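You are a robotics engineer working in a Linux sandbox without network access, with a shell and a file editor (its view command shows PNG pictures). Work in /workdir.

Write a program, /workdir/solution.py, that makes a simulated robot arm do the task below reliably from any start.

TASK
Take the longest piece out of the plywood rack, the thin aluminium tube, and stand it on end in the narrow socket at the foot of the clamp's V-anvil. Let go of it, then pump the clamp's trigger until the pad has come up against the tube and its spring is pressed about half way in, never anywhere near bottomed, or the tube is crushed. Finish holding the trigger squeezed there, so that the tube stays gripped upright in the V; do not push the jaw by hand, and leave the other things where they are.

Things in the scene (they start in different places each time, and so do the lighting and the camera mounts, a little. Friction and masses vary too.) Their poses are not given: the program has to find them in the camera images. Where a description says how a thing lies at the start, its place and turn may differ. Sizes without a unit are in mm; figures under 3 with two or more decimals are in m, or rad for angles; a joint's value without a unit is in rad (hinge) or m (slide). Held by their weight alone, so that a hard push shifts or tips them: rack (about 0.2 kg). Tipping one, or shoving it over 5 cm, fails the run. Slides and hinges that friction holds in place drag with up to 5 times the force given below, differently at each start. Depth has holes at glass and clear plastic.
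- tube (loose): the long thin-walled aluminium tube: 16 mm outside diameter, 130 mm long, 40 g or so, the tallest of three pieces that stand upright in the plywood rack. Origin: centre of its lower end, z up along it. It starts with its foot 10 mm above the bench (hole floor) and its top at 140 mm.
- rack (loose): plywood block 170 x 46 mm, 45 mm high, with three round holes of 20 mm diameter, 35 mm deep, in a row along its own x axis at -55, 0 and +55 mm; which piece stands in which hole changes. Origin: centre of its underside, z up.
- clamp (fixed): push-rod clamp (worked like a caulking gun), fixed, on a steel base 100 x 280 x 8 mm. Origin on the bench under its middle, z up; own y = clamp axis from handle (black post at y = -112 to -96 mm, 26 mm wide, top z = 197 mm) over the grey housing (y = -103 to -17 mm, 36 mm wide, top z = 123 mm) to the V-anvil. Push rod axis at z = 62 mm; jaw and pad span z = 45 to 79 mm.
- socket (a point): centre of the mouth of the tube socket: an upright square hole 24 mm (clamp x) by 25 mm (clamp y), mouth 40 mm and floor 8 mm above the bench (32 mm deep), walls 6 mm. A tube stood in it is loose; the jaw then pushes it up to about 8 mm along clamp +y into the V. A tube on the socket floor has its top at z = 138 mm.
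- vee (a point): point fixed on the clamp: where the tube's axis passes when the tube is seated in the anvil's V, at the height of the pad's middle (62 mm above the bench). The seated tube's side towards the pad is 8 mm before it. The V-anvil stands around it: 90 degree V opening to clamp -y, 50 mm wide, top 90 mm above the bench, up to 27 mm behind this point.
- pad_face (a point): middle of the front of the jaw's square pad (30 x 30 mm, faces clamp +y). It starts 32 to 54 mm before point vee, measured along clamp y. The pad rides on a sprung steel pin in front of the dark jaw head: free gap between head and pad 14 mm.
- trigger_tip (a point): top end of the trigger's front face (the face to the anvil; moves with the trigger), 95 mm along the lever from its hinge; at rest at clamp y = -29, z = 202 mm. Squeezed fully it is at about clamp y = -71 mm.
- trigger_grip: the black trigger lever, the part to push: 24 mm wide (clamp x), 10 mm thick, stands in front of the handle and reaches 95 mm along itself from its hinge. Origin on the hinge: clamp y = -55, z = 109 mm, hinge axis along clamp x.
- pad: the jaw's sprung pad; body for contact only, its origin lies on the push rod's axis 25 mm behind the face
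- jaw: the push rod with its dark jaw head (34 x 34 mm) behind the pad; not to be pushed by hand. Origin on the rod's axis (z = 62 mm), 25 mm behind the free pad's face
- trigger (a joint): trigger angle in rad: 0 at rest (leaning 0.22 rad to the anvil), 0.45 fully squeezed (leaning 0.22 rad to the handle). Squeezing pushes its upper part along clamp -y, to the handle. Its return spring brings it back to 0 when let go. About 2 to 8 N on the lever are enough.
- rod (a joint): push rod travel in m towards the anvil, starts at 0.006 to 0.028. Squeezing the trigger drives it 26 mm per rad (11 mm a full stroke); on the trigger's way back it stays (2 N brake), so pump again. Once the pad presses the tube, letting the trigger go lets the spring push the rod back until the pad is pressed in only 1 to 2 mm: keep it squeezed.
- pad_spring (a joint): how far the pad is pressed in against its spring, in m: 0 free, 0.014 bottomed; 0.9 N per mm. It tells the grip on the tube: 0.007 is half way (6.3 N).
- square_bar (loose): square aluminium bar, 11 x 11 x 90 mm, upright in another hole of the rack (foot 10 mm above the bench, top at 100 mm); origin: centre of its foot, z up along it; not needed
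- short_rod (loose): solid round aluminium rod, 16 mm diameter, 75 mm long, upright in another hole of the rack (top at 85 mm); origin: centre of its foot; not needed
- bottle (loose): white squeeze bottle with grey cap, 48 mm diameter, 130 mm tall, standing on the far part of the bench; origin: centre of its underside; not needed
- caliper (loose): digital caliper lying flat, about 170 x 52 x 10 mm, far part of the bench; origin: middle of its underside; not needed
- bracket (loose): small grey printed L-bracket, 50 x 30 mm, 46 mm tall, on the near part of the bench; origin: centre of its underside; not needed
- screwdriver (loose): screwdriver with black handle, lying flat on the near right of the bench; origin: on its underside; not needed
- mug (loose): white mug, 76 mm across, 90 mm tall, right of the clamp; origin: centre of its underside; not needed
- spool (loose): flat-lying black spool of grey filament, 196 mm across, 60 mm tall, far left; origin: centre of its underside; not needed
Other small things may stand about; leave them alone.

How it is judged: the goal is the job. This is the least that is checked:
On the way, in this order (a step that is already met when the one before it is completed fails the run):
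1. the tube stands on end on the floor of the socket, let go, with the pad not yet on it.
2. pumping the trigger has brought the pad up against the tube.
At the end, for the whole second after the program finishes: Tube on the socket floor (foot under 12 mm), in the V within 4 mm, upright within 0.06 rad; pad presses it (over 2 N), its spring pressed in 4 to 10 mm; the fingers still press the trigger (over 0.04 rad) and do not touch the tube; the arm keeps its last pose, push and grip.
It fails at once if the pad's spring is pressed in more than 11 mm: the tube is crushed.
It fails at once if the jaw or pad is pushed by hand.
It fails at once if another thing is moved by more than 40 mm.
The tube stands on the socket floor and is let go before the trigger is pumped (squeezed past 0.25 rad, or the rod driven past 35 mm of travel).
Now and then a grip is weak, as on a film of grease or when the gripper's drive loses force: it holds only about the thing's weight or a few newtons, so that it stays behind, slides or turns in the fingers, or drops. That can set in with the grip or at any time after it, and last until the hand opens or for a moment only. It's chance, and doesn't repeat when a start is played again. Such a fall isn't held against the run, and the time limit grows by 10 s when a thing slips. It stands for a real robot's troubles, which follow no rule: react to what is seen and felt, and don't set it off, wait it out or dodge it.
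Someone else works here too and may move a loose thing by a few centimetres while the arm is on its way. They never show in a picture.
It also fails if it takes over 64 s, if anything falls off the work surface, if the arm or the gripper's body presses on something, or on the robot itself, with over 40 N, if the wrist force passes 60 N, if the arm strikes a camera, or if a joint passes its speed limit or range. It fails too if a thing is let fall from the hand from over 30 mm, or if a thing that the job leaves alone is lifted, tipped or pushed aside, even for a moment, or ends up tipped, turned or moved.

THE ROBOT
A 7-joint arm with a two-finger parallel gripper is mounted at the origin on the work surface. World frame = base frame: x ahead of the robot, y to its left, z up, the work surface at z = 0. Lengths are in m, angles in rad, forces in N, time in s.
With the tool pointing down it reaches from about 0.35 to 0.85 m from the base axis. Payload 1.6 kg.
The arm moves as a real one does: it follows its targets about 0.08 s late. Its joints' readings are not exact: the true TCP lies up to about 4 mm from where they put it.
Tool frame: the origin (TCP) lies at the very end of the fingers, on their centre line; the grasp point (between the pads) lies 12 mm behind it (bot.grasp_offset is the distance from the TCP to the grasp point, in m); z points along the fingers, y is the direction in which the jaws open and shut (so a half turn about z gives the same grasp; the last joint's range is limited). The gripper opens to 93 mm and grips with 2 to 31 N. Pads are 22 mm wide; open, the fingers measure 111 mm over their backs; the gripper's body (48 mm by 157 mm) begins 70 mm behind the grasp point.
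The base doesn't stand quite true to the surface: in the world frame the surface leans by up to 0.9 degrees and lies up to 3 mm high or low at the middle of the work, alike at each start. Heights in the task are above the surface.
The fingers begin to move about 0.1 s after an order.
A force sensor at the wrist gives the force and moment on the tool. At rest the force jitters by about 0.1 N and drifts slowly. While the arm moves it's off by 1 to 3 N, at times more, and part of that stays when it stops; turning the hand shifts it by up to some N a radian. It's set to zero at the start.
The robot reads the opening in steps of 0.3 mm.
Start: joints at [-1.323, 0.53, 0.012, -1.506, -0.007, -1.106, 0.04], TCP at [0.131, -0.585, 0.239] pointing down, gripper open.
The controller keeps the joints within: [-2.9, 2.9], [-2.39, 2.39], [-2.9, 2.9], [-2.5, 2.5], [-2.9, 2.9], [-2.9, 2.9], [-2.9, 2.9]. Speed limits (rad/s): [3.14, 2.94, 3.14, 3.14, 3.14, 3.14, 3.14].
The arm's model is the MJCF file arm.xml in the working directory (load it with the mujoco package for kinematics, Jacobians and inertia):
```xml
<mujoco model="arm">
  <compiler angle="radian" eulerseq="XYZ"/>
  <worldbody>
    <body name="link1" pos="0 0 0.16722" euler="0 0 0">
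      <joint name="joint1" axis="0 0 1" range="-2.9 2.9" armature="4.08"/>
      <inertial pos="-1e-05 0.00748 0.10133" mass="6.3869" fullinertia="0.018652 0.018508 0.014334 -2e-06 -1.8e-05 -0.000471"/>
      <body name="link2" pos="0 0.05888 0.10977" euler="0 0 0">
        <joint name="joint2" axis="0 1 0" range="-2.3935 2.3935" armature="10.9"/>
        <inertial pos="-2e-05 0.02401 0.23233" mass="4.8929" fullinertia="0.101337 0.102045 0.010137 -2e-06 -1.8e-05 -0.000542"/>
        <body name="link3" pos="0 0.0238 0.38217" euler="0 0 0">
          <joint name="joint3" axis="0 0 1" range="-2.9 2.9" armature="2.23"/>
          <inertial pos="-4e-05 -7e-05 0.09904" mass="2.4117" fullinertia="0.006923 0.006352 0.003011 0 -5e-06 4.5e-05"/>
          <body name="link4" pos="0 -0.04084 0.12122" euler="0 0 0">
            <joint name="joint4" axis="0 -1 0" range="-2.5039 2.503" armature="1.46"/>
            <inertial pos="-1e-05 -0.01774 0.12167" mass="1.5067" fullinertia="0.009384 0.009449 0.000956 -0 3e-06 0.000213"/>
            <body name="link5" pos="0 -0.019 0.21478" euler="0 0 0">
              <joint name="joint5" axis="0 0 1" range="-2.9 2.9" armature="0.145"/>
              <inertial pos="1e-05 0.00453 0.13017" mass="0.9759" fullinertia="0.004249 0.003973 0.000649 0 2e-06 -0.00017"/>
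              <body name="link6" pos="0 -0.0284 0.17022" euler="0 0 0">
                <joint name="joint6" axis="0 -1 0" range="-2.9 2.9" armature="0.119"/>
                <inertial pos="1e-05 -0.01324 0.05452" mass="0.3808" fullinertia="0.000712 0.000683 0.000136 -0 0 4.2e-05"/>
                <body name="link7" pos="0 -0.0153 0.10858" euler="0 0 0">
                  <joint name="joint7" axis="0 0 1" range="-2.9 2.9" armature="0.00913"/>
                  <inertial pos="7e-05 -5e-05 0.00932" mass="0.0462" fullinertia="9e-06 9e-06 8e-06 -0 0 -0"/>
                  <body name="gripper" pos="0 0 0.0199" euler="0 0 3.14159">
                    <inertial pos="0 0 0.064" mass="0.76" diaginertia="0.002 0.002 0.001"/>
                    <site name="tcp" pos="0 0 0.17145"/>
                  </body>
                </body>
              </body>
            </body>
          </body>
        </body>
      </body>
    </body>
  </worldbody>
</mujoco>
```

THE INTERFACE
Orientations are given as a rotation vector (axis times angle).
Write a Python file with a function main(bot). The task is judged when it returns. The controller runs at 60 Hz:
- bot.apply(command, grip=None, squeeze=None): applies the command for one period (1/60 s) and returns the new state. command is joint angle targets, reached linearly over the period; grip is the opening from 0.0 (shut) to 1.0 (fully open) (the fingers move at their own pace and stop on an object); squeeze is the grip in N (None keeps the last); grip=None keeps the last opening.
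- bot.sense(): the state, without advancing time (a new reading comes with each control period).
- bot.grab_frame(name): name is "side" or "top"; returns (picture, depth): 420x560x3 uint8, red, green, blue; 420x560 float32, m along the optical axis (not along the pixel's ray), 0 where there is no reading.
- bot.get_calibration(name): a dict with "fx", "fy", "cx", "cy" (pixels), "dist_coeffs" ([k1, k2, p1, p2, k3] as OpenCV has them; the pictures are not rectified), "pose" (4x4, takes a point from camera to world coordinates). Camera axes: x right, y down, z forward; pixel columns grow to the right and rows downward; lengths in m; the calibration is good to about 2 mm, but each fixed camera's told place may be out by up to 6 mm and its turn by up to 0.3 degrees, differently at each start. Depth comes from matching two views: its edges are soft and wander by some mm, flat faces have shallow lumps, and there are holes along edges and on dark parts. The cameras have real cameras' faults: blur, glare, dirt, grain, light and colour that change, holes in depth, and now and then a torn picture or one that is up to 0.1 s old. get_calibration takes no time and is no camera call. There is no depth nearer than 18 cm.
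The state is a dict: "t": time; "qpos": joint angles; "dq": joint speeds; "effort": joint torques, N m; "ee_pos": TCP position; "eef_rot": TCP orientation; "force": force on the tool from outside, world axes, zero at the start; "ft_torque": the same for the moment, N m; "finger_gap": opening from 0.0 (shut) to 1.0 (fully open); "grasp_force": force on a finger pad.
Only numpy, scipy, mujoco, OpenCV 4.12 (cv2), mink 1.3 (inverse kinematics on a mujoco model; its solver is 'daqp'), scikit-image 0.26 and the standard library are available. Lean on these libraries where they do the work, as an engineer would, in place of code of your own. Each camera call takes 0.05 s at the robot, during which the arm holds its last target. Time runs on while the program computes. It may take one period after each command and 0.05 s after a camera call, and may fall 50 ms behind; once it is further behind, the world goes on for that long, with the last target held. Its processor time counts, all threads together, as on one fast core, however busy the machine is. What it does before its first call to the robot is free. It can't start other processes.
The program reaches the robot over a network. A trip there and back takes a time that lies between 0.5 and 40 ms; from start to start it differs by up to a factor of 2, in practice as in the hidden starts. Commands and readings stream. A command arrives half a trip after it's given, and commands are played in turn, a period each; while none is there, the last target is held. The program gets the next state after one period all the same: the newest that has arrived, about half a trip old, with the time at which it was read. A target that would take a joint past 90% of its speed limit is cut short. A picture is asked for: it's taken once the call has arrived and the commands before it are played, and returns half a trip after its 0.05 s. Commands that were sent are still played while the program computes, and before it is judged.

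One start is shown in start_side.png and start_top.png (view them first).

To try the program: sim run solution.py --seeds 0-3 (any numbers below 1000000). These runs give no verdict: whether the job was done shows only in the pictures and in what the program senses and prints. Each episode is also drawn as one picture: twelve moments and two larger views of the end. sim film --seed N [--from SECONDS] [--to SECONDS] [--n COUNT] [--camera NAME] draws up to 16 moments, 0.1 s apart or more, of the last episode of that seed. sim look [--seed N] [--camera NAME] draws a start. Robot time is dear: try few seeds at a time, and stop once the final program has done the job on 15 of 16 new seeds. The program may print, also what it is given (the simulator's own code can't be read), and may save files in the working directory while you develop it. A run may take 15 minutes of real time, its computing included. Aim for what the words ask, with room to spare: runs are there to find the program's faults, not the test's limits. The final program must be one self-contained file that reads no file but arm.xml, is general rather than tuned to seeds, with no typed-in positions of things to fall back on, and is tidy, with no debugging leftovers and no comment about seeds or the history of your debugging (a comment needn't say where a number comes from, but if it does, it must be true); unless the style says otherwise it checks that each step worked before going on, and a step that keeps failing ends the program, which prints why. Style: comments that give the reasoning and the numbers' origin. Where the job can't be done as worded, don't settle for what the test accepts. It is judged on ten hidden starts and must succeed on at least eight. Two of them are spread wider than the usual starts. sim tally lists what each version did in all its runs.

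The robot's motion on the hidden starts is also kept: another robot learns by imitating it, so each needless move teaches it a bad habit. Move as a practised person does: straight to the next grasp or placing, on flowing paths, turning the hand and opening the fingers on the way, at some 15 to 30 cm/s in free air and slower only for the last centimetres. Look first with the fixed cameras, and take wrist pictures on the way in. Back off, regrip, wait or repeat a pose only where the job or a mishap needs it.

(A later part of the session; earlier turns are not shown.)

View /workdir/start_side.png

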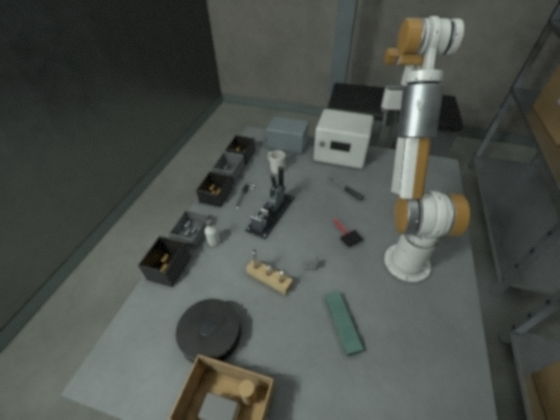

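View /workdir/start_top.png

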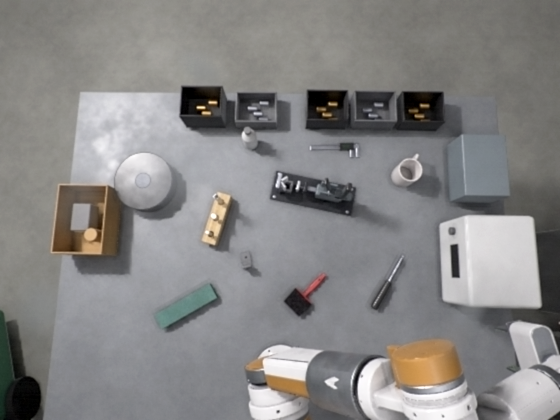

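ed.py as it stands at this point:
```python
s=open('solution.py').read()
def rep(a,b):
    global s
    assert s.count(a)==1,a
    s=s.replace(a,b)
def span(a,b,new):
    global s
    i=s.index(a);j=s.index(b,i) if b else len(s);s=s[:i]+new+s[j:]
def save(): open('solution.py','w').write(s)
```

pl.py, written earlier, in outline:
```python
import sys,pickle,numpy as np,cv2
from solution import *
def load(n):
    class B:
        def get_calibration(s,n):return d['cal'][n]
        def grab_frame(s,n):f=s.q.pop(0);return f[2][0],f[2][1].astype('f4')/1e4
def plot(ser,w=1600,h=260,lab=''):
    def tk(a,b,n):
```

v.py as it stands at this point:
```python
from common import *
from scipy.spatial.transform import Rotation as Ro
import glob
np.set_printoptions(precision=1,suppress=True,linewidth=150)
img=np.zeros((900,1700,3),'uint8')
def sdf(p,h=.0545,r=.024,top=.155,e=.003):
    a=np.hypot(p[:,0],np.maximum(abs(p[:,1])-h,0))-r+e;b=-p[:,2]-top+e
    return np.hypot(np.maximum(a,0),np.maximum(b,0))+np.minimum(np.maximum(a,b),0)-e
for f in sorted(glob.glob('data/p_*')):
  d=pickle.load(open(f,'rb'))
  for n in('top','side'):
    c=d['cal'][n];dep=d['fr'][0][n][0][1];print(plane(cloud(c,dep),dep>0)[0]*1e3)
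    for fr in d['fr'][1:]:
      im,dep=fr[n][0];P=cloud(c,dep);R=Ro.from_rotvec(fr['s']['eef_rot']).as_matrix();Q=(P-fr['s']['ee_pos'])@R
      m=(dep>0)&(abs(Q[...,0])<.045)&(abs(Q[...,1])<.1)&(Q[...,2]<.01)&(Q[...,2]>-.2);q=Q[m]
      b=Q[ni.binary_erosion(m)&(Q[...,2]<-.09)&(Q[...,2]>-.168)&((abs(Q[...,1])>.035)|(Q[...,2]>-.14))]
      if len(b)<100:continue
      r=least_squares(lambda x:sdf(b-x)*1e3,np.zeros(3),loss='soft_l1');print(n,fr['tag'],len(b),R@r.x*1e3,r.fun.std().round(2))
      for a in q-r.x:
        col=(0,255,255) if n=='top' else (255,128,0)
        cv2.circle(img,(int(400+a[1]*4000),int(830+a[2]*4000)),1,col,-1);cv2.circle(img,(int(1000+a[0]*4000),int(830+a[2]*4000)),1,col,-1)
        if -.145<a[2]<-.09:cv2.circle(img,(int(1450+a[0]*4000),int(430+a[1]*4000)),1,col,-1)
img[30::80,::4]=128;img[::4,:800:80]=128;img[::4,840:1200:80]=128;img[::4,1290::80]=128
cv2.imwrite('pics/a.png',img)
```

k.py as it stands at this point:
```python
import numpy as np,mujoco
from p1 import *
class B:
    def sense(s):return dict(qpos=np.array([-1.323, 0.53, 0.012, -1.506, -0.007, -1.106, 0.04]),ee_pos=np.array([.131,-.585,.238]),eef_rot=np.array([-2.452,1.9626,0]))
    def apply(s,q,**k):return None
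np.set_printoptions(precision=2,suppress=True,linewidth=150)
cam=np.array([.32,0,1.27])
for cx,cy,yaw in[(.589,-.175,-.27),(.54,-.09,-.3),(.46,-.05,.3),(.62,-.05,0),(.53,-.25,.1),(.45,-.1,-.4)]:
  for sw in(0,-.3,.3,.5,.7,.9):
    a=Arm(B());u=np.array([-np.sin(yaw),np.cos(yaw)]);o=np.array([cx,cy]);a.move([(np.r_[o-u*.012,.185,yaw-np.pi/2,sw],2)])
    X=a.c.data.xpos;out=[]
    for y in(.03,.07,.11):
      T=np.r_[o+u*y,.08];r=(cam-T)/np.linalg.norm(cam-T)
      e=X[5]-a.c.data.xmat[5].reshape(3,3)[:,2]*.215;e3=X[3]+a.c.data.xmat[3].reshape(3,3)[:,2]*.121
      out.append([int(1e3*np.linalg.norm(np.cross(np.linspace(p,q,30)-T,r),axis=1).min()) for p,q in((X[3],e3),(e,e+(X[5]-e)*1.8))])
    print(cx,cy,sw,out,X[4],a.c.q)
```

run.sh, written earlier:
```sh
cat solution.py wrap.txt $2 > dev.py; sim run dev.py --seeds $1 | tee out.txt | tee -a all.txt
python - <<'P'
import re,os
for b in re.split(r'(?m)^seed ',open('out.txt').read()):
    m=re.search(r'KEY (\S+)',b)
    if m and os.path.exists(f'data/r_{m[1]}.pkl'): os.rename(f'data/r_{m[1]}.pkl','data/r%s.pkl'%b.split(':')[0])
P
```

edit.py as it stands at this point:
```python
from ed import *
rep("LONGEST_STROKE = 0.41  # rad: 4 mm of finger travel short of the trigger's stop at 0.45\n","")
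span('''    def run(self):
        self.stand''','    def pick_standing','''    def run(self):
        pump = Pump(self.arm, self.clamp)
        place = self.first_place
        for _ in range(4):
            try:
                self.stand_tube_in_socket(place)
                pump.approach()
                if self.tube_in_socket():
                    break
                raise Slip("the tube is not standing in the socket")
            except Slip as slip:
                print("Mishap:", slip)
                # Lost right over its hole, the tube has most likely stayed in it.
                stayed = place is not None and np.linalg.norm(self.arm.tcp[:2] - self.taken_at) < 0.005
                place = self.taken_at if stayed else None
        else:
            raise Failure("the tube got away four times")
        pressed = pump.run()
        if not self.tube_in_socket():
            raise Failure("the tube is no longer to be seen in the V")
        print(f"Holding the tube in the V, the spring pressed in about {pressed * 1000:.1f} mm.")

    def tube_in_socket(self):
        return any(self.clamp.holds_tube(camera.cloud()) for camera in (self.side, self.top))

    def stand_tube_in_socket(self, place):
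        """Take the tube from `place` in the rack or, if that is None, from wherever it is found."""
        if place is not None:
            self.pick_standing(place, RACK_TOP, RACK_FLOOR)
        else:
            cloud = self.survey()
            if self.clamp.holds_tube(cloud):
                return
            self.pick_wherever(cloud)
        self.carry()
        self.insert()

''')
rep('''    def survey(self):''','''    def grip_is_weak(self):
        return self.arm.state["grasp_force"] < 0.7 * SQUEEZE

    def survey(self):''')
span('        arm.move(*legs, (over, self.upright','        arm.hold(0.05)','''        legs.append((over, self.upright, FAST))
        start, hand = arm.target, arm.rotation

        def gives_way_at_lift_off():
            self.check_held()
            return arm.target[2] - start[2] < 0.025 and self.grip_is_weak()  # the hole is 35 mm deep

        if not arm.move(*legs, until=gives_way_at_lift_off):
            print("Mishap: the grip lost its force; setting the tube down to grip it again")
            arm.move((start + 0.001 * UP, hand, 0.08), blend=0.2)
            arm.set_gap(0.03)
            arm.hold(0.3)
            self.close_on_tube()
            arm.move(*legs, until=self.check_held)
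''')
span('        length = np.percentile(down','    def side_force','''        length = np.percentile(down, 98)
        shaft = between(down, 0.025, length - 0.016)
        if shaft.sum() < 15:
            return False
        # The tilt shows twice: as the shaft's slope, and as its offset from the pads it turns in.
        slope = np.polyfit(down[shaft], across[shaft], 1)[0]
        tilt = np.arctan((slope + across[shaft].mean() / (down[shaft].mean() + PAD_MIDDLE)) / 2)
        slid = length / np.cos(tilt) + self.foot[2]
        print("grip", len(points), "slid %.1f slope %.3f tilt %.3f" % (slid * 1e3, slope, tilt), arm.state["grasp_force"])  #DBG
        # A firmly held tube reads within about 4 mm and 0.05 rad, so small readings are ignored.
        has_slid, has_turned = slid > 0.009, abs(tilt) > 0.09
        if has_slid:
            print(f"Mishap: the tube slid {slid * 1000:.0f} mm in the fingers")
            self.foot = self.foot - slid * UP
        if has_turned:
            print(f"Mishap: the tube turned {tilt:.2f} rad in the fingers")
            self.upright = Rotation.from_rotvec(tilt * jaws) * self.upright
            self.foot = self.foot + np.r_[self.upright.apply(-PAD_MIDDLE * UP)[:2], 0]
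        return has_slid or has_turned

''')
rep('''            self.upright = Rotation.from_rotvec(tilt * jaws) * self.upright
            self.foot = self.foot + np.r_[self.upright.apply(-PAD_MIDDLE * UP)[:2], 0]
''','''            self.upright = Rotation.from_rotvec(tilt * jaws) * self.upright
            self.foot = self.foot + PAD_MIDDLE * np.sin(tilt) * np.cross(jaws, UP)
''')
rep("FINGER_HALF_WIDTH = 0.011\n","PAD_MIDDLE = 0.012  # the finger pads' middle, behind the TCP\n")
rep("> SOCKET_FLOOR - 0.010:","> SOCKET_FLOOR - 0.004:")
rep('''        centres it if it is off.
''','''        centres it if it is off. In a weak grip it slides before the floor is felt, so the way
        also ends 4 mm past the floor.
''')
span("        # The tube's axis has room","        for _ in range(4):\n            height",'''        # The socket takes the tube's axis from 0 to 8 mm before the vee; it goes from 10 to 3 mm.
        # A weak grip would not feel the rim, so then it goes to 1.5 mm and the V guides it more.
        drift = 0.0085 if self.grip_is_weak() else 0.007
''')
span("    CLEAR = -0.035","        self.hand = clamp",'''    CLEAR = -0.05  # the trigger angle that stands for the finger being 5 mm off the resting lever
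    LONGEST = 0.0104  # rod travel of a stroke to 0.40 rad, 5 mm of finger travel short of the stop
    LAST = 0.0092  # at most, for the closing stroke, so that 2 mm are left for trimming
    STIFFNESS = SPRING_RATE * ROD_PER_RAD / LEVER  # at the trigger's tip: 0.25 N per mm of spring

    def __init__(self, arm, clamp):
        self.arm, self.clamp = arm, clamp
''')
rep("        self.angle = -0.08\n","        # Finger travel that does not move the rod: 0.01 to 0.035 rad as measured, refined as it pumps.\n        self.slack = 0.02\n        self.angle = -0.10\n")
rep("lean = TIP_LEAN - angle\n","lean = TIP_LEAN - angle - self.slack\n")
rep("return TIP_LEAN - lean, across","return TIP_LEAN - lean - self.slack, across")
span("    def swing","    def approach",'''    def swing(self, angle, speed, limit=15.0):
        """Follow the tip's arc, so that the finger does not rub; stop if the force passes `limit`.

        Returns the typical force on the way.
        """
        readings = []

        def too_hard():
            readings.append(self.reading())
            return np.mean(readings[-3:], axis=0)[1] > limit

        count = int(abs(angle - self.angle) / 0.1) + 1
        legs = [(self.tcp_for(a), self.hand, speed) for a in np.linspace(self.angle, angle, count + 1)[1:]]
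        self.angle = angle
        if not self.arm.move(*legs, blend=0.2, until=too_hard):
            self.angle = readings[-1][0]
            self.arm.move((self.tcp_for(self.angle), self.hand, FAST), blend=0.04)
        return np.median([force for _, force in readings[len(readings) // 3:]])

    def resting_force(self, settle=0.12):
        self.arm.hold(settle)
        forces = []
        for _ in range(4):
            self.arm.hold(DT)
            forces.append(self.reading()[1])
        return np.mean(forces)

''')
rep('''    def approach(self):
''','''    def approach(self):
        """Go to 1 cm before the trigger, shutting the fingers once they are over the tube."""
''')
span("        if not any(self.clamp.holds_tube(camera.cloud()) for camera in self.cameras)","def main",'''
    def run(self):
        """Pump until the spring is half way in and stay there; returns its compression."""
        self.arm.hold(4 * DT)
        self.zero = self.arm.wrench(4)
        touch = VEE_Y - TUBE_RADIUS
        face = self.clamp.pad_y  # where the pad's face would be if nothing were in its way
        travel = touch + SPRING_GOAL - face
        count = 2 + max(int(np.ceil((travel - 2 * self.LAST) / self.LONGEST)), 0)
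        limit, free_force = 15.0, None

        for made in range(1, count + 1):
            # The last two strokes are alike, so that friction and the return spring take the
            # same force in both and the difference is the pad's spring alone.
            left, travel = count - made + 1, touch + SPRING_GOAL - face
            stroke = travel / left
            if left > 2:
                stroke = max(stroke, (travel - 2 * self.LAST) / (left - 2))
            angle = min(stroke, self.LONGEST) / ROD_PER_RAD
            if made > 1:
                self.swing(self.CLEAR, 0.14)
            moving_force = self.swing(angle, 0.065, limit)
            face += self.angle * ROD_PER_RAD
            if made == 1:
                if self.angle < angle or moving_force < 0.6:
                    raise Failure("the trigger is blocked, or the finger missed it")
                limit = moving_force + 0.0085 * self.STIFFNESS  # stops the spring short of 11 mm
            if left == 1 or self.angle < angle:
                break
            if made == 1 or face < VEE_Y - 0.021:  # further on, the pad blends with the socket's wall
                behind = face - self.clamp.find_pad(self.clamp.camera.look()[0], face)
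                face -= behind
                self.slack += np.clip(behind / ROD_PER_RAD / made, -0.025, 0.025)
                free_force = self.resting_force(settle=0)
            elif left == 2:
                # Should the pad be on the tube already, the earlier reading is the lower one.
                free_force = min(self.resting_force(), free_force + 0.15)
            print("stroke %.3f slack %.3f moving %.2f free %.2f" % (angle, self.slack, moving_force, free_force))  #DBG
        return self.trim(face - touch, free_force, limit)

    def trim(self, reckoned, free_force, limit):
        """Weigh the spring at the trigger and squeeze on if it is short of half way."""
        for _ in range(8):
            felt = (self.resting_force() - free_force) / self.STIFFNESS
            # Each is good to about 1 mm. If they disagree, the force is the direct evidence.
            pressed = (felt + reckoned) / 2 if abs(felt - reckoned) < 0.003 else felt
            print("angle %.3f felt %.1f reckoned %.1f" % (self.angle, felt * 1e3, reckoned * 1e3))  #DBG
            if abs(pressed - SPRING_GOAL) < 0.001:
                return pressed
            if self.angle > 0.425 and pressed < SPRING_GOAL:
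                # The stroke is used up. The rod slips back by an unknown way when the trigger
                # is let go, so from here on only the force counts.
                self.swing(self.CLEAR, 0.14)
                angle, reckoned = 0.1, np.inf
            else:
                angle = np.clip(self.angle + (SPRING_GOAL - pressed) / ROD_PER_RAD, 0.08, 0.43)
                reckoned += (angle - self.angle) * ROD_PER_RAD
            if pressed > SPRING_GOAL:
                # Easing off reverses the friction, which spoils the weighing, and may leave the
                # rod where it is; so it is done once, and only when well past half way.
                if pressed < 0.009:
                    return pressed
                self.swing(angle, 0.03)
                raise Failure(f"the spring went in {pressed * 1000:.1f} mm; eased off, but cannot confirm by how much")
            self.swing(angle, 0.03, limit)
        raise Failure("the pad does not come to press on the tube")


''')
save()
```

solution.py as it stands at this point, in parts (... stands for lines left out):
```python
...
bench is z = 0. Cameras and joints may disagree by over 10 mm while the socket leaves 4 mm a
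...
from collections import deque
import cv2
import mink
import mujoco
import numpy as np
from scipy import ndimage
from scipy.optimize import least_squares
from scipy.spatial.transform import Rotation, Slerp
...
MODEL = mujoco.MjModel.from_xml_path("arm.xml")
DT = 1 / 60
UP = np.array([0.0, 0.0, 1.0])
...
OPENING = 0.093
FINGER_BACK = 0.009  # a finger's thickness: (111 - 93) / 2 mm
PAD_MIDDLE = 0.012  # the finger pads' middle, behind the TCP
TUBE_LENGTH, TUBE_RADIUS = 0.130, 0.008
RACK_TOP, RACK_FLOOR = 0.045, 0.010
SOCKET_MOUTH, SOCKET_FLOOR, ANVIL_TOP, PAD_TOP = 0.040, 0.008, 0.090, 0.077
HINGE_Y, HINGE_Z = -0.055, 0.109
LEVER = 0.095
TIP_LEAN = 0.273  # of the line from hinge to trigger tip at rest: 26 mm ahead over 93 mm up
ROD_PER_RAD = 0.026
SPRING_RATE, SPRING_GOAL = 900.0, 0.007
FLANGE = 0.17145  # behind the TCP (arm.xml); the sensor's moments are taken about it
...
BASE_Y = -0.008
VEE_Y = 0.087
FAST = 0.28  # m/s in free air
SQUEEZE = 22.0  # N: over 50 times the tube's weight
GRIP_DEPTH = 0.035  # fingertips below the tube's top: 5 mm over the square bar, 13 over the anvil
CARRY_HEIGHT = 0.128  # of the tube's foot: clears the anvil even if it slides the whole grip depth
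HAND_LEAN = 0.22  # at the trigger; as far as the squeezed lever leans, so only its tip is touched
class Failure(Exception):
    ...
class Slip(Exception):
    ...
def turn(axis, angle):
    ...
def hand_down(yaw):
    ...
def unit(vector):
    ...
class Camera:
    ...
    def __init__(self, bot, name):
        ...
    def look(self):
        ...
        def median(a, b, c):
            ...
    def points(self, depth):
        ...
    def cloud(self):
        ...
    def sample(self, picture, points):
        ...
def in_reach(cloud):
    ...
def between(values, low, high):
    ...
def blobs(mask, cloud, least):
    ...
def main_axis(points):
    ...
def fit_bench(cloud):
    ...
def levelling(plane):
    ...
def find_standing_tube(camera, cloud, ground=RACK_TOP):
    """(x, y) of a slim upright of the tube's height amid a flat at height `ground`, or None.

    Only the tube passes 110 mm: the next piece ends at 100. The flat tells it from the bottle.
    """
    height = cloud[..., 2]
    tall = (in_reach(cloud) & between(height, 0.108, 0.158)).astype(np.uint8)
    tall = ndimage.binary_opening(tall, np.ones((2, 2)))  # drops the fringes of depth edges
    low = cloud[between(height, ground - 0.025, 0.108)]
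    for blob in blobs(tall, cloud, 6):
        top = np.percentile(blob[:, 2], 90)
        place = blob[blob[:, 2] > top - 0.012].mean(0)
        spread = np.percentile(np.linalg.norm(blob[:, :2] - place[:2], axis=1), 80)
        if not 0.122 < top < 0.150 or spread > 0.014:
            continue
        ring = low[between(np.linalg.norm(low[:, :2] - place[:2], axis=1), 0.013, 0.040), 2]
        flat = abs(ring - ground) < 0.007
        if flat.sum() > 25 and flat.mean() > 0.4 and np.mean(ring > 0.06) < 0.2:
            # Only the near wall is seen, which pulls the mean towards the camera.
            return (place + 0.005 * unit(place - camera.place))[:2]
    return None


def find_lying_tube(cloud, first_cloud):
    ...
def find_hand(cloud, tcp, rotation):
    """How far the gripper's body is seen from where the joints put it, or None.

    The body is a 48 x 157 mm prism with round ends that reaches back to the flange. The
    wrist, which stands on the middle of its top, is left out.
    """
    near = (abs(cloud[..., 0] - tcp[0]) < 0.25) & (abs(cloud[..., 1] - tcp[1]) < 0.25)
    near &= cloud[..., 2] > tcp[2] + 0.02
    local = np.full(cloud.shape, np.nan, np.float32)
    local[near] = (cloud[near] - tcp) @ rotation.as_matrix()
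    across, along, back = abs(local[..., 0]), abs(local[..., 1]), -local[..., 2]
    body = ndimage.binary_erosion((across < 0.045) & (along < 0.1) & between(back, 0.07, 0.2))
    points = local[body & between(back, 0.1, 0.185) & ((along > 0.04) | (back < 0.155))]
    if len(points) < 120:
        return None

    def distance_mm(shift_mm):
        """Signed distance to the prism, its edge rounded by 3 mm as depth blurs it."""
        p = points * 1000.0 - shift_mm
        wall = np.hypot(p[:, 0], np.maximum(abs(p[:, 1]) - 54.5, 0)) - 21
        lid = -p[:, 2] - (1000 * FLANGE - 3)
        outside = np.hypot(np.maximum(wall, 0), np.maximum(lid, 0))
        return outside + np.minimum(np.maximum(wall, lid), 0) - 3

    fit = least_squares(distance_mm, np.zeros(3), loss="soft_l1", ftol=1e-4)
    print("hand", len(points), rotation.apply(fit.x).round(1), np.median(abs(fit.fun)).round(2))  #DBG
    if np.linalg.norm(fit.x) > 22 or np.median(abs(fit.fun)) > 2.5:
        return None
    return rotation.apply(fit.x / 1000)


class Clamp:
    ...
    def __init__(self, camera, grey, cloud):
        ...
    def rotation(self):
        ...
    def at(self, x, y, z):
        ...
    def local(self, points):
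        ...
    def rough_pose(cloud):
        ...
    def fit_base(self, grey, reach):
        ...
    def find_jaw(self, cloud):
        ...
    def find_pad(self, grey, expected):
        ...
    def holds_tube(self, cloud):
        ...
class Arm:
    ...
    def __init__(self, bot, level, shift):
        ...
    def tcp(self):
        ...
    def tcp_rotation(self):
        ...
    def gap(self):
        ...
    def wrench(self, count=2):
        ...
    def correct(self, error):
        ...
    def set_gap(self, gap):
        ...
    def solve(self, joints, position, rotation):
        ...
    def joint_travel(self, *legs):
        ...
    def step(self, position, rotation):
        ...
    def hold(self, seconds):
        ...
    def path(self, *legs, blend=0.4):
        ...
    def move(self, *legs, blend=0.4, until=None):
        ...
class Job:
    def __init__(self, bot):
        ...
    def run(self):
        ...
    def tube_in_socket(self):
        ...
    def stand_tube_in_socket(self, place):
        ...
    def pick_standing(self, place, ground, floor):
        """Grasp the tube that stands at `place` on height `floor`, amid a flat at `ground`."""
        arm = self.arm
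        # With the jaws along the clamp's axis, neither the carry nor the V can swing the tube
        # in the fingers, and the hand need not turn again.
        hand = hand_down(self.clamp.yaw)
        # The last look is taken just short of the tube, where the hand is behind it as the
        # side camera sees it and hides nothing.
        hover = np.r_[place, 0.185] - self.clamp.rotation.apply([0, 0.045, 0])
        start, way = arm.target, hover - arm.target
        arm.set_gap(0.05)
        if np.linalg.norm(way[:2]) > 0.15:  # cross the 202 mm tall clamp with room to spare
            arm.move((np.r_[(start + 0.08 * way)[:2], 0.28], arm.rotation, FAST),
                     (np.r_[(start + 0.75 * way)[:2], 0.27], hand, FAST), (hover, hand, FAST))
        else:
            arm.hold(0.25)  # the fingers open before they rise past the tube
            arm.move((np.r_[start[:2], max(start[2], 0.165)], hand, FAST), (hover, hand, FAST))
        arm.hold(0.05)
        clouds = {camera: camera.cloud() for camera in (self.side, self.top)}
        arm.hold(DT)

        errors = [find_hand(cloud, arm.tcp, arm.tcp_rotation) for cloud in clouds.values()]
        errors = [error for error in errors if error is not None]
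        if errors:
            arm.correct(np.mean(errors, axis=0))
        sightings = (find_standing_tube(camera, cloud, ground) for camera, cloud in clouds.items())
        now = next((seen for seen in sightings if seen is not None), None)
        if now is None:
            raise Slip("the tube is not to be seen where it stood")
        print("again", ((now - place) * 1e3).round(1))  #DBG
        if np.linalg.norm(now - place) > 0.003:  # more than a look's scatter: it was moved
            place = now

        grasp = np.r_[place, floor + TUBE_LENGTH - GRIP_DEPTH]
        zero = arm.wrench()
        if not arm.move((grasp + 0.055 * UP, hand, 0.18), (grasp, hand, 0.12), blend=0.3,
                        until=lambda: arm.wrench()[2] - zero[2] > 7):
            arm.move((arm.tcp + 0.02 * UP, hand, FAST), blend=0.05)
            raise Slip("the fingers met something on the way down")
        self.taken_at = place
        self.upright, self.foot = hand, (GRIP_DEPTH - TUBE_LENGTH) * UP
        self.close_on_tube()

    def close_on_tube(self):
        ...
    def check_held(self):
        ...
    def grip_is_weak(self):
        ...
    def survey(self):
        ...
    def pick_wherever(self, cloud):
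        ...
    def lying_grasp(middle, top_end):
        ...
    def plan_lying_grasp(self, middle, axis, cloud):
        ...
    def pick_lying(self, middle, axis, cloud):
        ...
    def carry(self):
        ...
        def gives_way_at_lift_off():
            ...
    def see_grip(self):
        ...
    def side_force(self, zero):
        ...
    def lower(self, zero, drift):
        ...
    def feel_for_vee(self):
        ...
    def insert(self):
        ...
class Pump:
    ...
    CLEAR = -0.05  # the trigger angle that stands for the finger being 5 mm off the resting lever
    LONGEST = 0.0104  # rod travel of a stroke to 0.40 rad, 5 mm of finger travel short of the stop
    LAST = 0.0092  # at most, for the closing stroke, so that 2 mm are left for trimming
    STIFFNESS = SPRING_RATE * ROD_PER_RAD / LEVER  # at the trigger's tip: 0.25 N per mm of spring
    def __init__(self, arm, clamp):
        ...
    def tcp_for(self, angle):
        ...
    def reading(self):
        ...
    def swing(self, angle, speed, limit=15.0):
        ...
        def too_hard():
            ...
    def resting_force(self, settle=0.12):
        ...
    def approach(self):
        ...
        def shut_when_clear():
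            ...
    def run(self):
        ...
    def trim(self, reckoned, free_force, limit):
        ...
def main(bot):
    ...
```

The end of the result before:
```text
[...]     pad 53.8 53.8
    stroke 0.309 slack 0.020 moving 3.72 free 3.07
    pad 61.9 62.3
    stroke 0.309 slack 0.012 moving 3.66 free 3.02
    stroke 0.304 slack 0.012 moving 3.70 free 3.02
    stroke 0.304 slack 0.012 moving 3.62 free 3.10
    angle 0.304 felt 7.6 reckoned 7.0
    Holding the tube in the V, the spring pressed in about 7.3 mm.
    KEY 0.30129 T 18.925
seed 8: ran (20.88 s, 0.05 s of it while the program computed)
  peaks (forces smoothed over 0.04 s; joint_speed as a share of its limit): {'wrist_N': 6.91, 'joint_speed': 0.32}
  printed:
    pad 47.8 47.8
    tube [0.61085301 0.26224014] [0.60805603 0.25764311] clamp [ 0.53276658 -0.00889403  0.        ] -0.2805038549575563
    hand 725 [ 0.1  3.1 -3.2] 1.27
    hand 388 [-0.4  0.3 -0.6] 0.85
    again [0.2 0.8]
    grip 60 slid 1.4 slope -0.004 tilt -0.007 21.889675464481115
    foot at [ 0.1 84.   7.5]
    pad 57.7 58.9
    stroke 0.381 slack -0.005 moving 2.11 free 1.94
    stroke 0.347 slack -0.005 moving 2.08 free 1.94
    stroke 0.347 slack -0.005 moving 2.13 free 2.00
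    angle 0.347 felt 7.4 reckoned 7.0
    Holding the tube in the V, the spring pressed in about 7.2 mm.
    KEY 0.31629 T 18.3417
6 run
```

```bash
cd /workdir; cp $(ls -t pics/film_*_8.png | head -1) pics/b.png; cat > edit.py <<'E'
from ed import *
rep("length = np.percentile(down, 98)\n","length = np.percentile(down, 98) - 0.003  # the round foot's outline reaches past its centre\n")
rep("reads within about 4 mm and","reads within about 5 mm and")
rep("put it, or None.\n","put it, and on how many pixels.\n")
rep('''    if len(points) < 120:
        return None''','''    if len(points) < 120:
        return np.zeros(3), 0''')
rep('''        return None
    return rotation.apply(fit.x / 1000)''','''        return np.zeros(3), 0
    return rotation.apply(fit.x / 1000), len(points)''')
span("        errors = [find_hand","        sightings",'''        errors, pixels = zip(*[find_hand(cloud, arm.tcp, arm.tcp_rotation) for cloud in clouds.values()])
        if any(pixels):
            arm.correct(np.average(errors, axis=0, weights=pixels))
''')
span("                # Should the pad be on","            print(\"stroke",'''                # Free strokes differ by up to 0.2 N; clearly more means the pad is on the tube already.
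                force = self.resting_force()
                free_force = force if force < free_force + 0.4 else free_force
''')
span("            if self.angle > 0.425 and","            self.swing(angle, 0.03, limit)",'''            angle = np.clip(self.angle + (SPRING_GOAL - pressed) / ROD_PER_RAD, 0.08, 0.43)
            if pressed > SPRING_GOAL:
                # Easing off reverses the friction, which spoils the weighing, and may leave the
                # rod where it is; so it is done once, and only when well past half way.
                if pressed < 0.009:
                    return pressed
                self.swing(angle, 0.03)
                raise Failure(f"the spring went in {pressed * 1000:.1f} mm; eased off by an unconfirmed amount")
            if self.angle > 0.425:
                # The stroke is used up. The rod slips back by an unknown way when the trigger
                # is let go, so from here on only the force counts.
                self.swing(self.CLEAR, 0.14)
                angle, reckoned = 0.08, np.inf
            else:
                reckoned += (angle - self.angle) * ROD_PER_RAD
''')
save()
E
python edit.py
cat > f_stale.txt <<'E'
_r=Job.run
def _run(s):
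    g=np.random.default_rng(int(s.clamp.origin[0]*1e3));a=g.uniform(0,6.28);s.first_place=s.first_place+.04*np.array([np.cos(a),np.sin(a)]);_r(s)
Job.run=_run
_a=Rec.apply;ST={'n':0}
def _ap(s,q,**k):
    arm=JOB[0].arm
    if ST['n']==0 and arm.state['grasp_force']>15 and arm.target[2]>.1055: ST['n']=1
    if ST['n']==1:
        if arm.tcp[2]<.135:k['grip']=.21
        else:ST['n']=2
    r=_a(s,q,**k)
    if ST['n']==1:r=dict(r,grasp_force=22.)
    if ST['n']==2 and arm.grip>0:ST['n']=3
    if ST['n']==3 and r['grasp_force']>15 and arm.target[2]>.108:ST['n']=4
    if ST['n']==4:
        r=dict(r,grasp_force=8.)
        if arm.grip>0:ST['n']=5
    return r
Rec.apply=_ap
E
cat > f_drop.txt <<'E'
_a=Rec.apply;ST={'n':0}
def _ap(s,q,**k):
    j=JOB[0];arm=j.arm
    if ST['n']==0 and arm.state['grasp_force']>15 and np.linalg.norm(arm.target[:2]-j.taken_at)>.03: ST['n']=1
    if 0<ST['n']<12: ST['n']+=1;k['grip']=.2
    return _a(s,q,**k)
Rec.apply=_ap
E
bash run.sh 9-10 f_stale.txt | grep -v -e stroke -e " pad "; bash run.sh 11-13 f_drop.txt | grep -v -e stroke -e " pad "
```

View /workdir/pics/b.png

```text
seed 9: ran (28.22 s, 0.05 s of it while the program computed)
  peaks (forces smoothed over 0.04 s; joint_speed as a share of its limit): {'wrist_N': 9.78, 'joint_speed': 0.36}
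  printed:
    tube [0.53285686 0.23464047] [0.52877312 0.23581672] clamp [ 0.45562743 -0.07320485  0.        ] -0.19975987355419617
    hand 569 [ 3.7  6.6 -5.3] 0.97
    hand 240 [ 2.2  8.  -4.7] 0.89
    again [ 34.7 -22. ]
    Mishap: the tube slid out of the fingers
    hand 595 [ 0.7 -1.3 -0.6] 1.01
    hand 327 [-0.6  1.2  0.2] 0.92
    again [-1.9  1.2]
    Mishap: the grip lost its force; setting the tube down to grip it again
    grip 46 slid 4.5 slope -0.074 tilt -0.042 22.000003159046173
    foot at [ 1.  82.8  9. ]
    angle 0.332 felt 7.4 reckoned 7.0
    Holding the tube in the V, the spring pressed in about 7.2 mm.
    KEY 0.33113 T 25.6417
seed 10: ran (27.9 s, 0.06 s of it while the program computed)
  peaks (forces smoothed over 0.04 s; joint_speed as a share of its limit): {'wrist_N': 8.28, 'joint_speed': 0.26}
  printed:
    tube [0.5542883  0.19938222] [0.55547223 0.20768163] clamp [ 0.50394475 -0.18144148  0.        ] 0.18759999705382469
    hand 370 [-1.   2.1 -3.6] 1.22
    hand 387 [-0.1  1.9 -2.4] 0.74
    again [ 34.5 -18.2]
    Mishap: the tube slid out of the fingers
    hand 392 [ 0.6 -1.8 -0.5] 1.25
    hand 400 [-0.1  0.1 -0.1] 0.74
    again [-0.4 -0.7]
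    Mishap: the grip lost its force; setting the tube down to grip it again
    grip 61 slid 0.1 slope 0.029 tilt 0.011 21.823770612645603
    foot at [ 0.1 84.   9.7]
    angle 0.318 felt 8.0 reckoned 7.0
    Holding the tube in the V, the spring pressed in about 7.5 mm.
    KEY 0.31272 T 25.35
seed 9 drawn, picture: /workdir/pics/film_24_9.png
seed 10 drawn, picture: /workdir/pics/film_24_10.png
2 run
seed 11: ran (41.58 s, 0.21 s of it while the program computed)
  peaks (forces smoothed over 0.04 s; joint_speed as a share of its limit): {'wrist_N': 24.28, 'joint_speed': 0.31}
  printed:
    tube [0.44845329 0.19677189] [0.45903384 0.19564416] clamp [ 0.55758942 -0.19377344  0.        ] -0.24795793933461516
    hand 516 [-7.8  4.1 -0.5] 0.98
    hand 223 [-2.   2.9 -0.4] 0.9
    again [-0.3  0.3]
    Mishap: the tube slid out of the fingers
    lying [0.50962951 0.05728141 0.00677826] [-0.40757922  0.91302572 -0.01622365]
    plans [inf, np.float64(5.4), inf, np.float64(5.8), np.float64(5.4), inf]
    grip 36 slid 4.2 slope 0.264 tilt 0.121 21.986746430047788
    Mishap: the tube turned 0.12 rad in the fingers
    foot at [-0.3 76.6 90.5]
    Mishap: the tube's foot caught 91 mm above the bench
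    foot at [ 0.5 71.5 88.6]
    Mishap: the tube's foot caught 89 mm above the bench
    foot at [ 0.5 73.3  7.8]
    Mishap: the tube is not standing in the socket
    Stopped: the tube is nowhere to be seen
    KEY 0.32767 T 38.975
seed 12: ran (35.77 s, 0.32 s of it while the program computed)
  peaks (forces smoothed over 0.04 s; joint_speed as a share of its limit): {'wrist_N': 8.06, 'joint_speed': 0.37}
  printed:
    tube [0.52618171 0.29774069] [0.5259122  0.29998327] clamp [ 0.47240523 -0.17641518  0.        ] -0.15255145793967434
    hand 559 [-0.2  3.2 -1.5] 1.02
    hand 349 [-2.   5.5  0.7] 0.97
    again [0.4 1.6]
    Mishap: the tube slid out of the fingers
    lying [0.50190293 0.13538023 0.00667499] [-0.13941836 -0.99023243 -0.00150089]
    plans [inf, np.float64(6.4), inf, np.float64(5.9), np.float64(5.8), inf, inf, inf, inf, np.float64(8.4), np.float64(8.7), inf]
    Mishap: the grip lost its force; setting the tube down to grip it again
    foot at [ 0.1 84.1  8.3]
    angle 0.338 felt 6.9 reckoned 7.0
    Holding the tube in the V, the spring pressed in about 6.9 mm.
    KEY 0.32475 T 33.1917
seed 13: ran (12.79 s, 0.07 s of it while the program computed)
  peaks (forces smoothed over 0.04 s; joint_speed as a share of its limit): {'wrist_N': 1.94, 'joint_speed': 0.28}
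  printed:
    tube [0.39696815 0.19160397] [0.40053229 0.18532821] clamp [ 0.44633385 -0.210947    0.        ] -0.025966162032573067
    hand 392 [-3.6  8.3 -0.3] 1.02
    hand 186 [2.1 6.5 0.5] 1.1
    again [0.1 0.4]
    Mishap: the tube slid out of the fingers
    lying [0.42349699 0.0309964  0.0075822 ] [-0.15102497  0.98851914  0.00462338]
    plans [inf, inf, inf, inf, inf, inf]
    Stopped: the tube lies where the hand cannot take it
    KEY 0.34042 T 10.3
seed 11 drawn, picture: /workdir/pics/film_27_11.png
seed 12 drawn, picture: /workdir/pics/film_27_12.png
seed 13 drawn, picture: /workdir/pics/film_27_13.png
3 run
```

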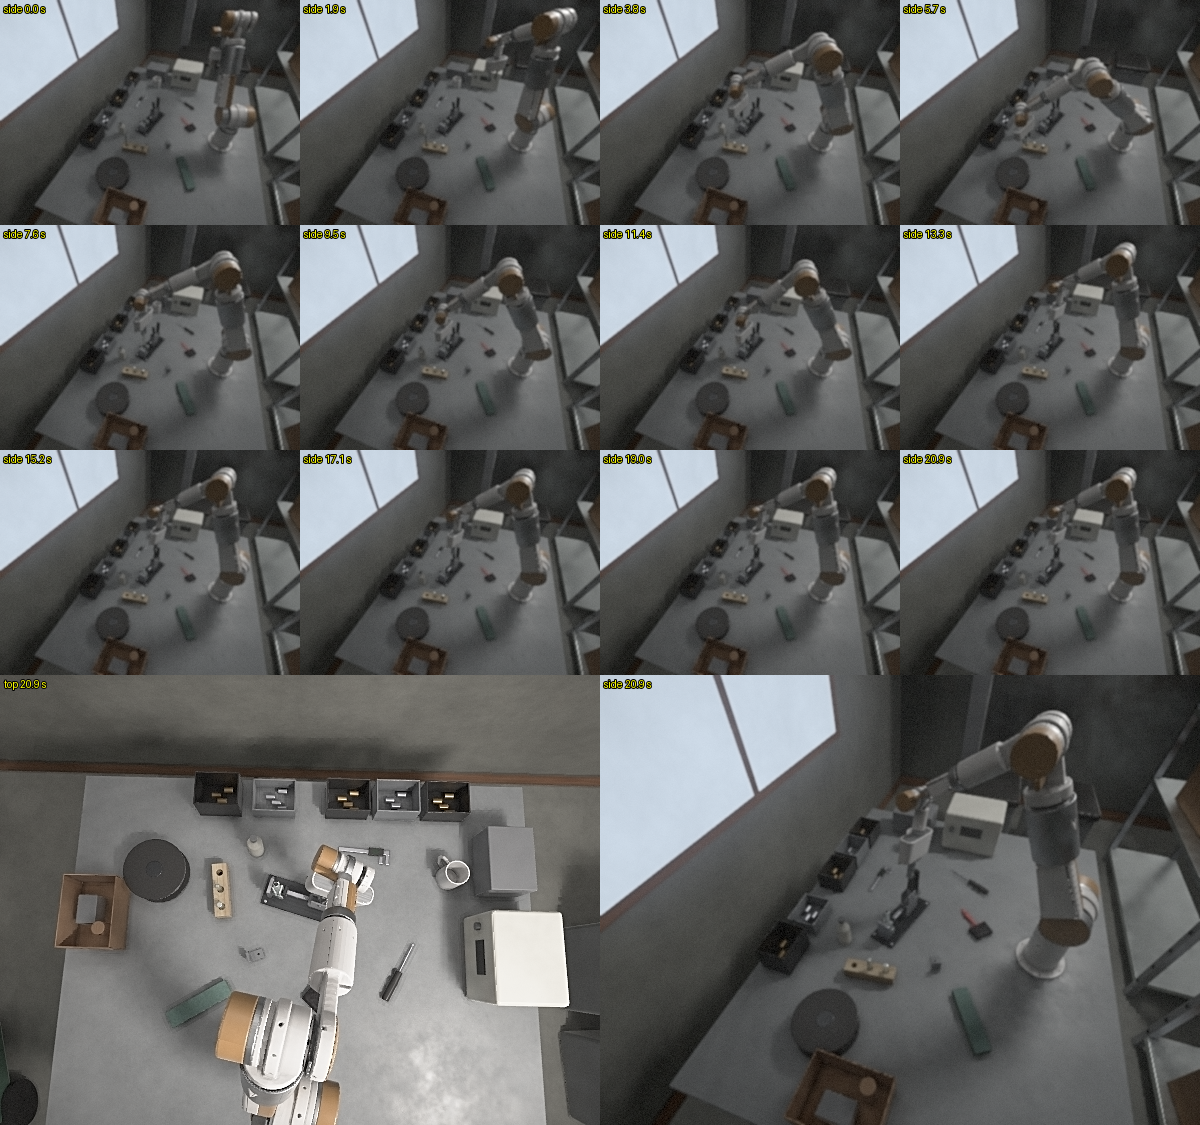

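```bash
cd /workdir; cat > v.py <<'E'
from pl import *
d,C,c,V=load(11);r=[]
for n,i,g,P in V[4:]:
    cam=C[n];l=(c.at(0,.08,.12)-cam.place)@cam.axes;u,v=(cam.matrix@(l/l[2]))[:2].astype(int);sl=np.s_[v-50:v+50,u-50:u+50];print(n,i)
    r.append(np.vstack([cv2.resize(cv2.cvtColor((g[sl]/g[sl].max()*255).astype('u1'),8),None,fx=3,fy=3,interpolation=2),cv2.resize(cv2.applyColorMap((np.nan_to_num(P[sl][...,2])/.3*255).clip(0,255).astype('u1'),20),None,fx=3,fy=3,interpolation=0)]))
t,p,f,m,gap,gf=arr(d,c);k=(t>11)&(t<30)
cv2.imwrite('pics/a.png',np.vstack([np.hstack(r[1:7]),plot([(t[k],a[k]) for a in (*f.T,gap/2,m[:,0]*4,m[:,1]*4)],1800,320),plot([(t[k],a[k]) for a in p.T],1800,320)]))
E
python v.py
cat > k.py <<'E'
from solution import *
import time
np.set_printoptions(precision=2,suppress=True,linewidth=150)
class B:
    def sense(s):return dict(qpos=np.array([-1.323, 0.53, 0.012, -1.506, -0.007, -1.106, 0.04]),ee_pos=np.array([.131,-.585,.238]),eef_rot=np.array([-2.452,1.9626,0]),force=np.zeros(3),ft_torque=np.zeros(3))
    def apply(s,q,**k):return s.sense()
j=Job.__new__(Job);j.arm=a=Arm(B(),Rotation.identity(),np.zeros(3));a.move((turn("z", -0.85).apply([0.45, 0, 0.30]),hand_down(0),.3))
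j.clamp=c=Clamp.__new__(Clamp);c.origin=np.array([.446,-.21,0]);c.yaw=-.026
def jt(self,*legs):
    joints = mink.Configuration(MODEL, self.joints.q)
    for position, rotation in self.path(*legs)[::8]:
        b=joints.q;self.solve(joints, position, rotation)
        w=(abs(joints.q-b).max()>2.5*8*DT,(abs(joints.q) > MODEL.jnt_range[:, 1] - 0.08).any(),np.linalg.norm(self.tool.compute_error(joints)) > 0.003)
        if any(w):print(w,position,joints.q,joints.q-b);return np.inf
    return 1.
if __name__=='__main__':
  Arm.joint_travel=jt
  j.plan_lying_grasp(np.array([.4235,.031,.008]),unit(np.array([-.151,.988,0])),np.zeros((2,2,3)))
E
python k.py
```

View /workdir/pics/a.png

```text
top 515
top 533
top 551
top 569
top 587
top 605
top 623
top 641
top 659
top 1967
top 1985
top 2003
top 2063
(np.False_, np.True_, np.False_) [ 0.44 -0.08  0.24] [-0.05  0.57  0.07 -1.6  -0.21 -1.54 -2.9 ] [-0.05  0.04  0.03  0.04 -0.01 -0.07 -0.12]
(np.False_, np.True_, np.False_) [ 0.44 -0.06  0.24] [ 0.32  0.44  0.02 -2.02 -0.77 -1.2  -2.88] [-0.01  0.01 -0.   -0.01 -0.02  0.   -0.13]
(np.False_, np.True_, np.False_) [ 0.44 -0.06  0.24] [ 0.16  0.12 -0.03 -2.44 -1.33 -0.47  1.19] [-0.05 -0.   -0.   -0.04 -0.16  0.04  0.25]
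(np.True_, np.False_, np.False_) [ 0.34 -0.18  0.28] [-0.34 -0.03  0.06 -2.2  -0.27 -0.76  0.44] [ 0.13 -0.03  0.02 -0.07 -0.12  0.05  0.35]
(np.True_, np.False_, np.False_) [ 0.34 -0.18  0.28] [-0.34 -0.03  0.06 -2.2  -0.27 -0.76  0.44] [ 0.13 -0.03  0.02 -0.07 -0.12  0.05  0.35]
(np.True_, np.False_, np.False_) [ 0.34 -0.18  0.28] [-0.34 -0.03  0.06 -2.2  -0.27 -0.76  0.44] [ 0.13 -0.03  0.02 -0.07 -0.12  0.05  0.35]
(np.False_, np.True_, np.False_) [ 0.45 -0.12  0.22] [-0.05  0.77 -0.   -1.44 -0.26 -1.75  2.84] [-0.01  0.05  0.    0.02 -0.02 -0.03  0.08]
(np.True_, np.False_, np.False_) [ 0.44 -0.09  0.24] [ 0.04  0.12 -0.05 -2.3  -0.67 -0.4   1.44] [ 0.05 -0.01 -0.03 -0.1  -0.34  0.11  0.28]
(np.True_, np.False_, np.False_) [ 0.44 -0.09  0.24] [ 0.04  0.12 -0.05 -2.3  -0.67 -0.4  -1.7 ] [ 0.05 -0.01 -0.03 -0.1  -0.34  0.11  0.28]
plans [inf, inf, inf, inf, inf, inf, inf, 1.0, inf, 1.0, 1.0, inf]
```

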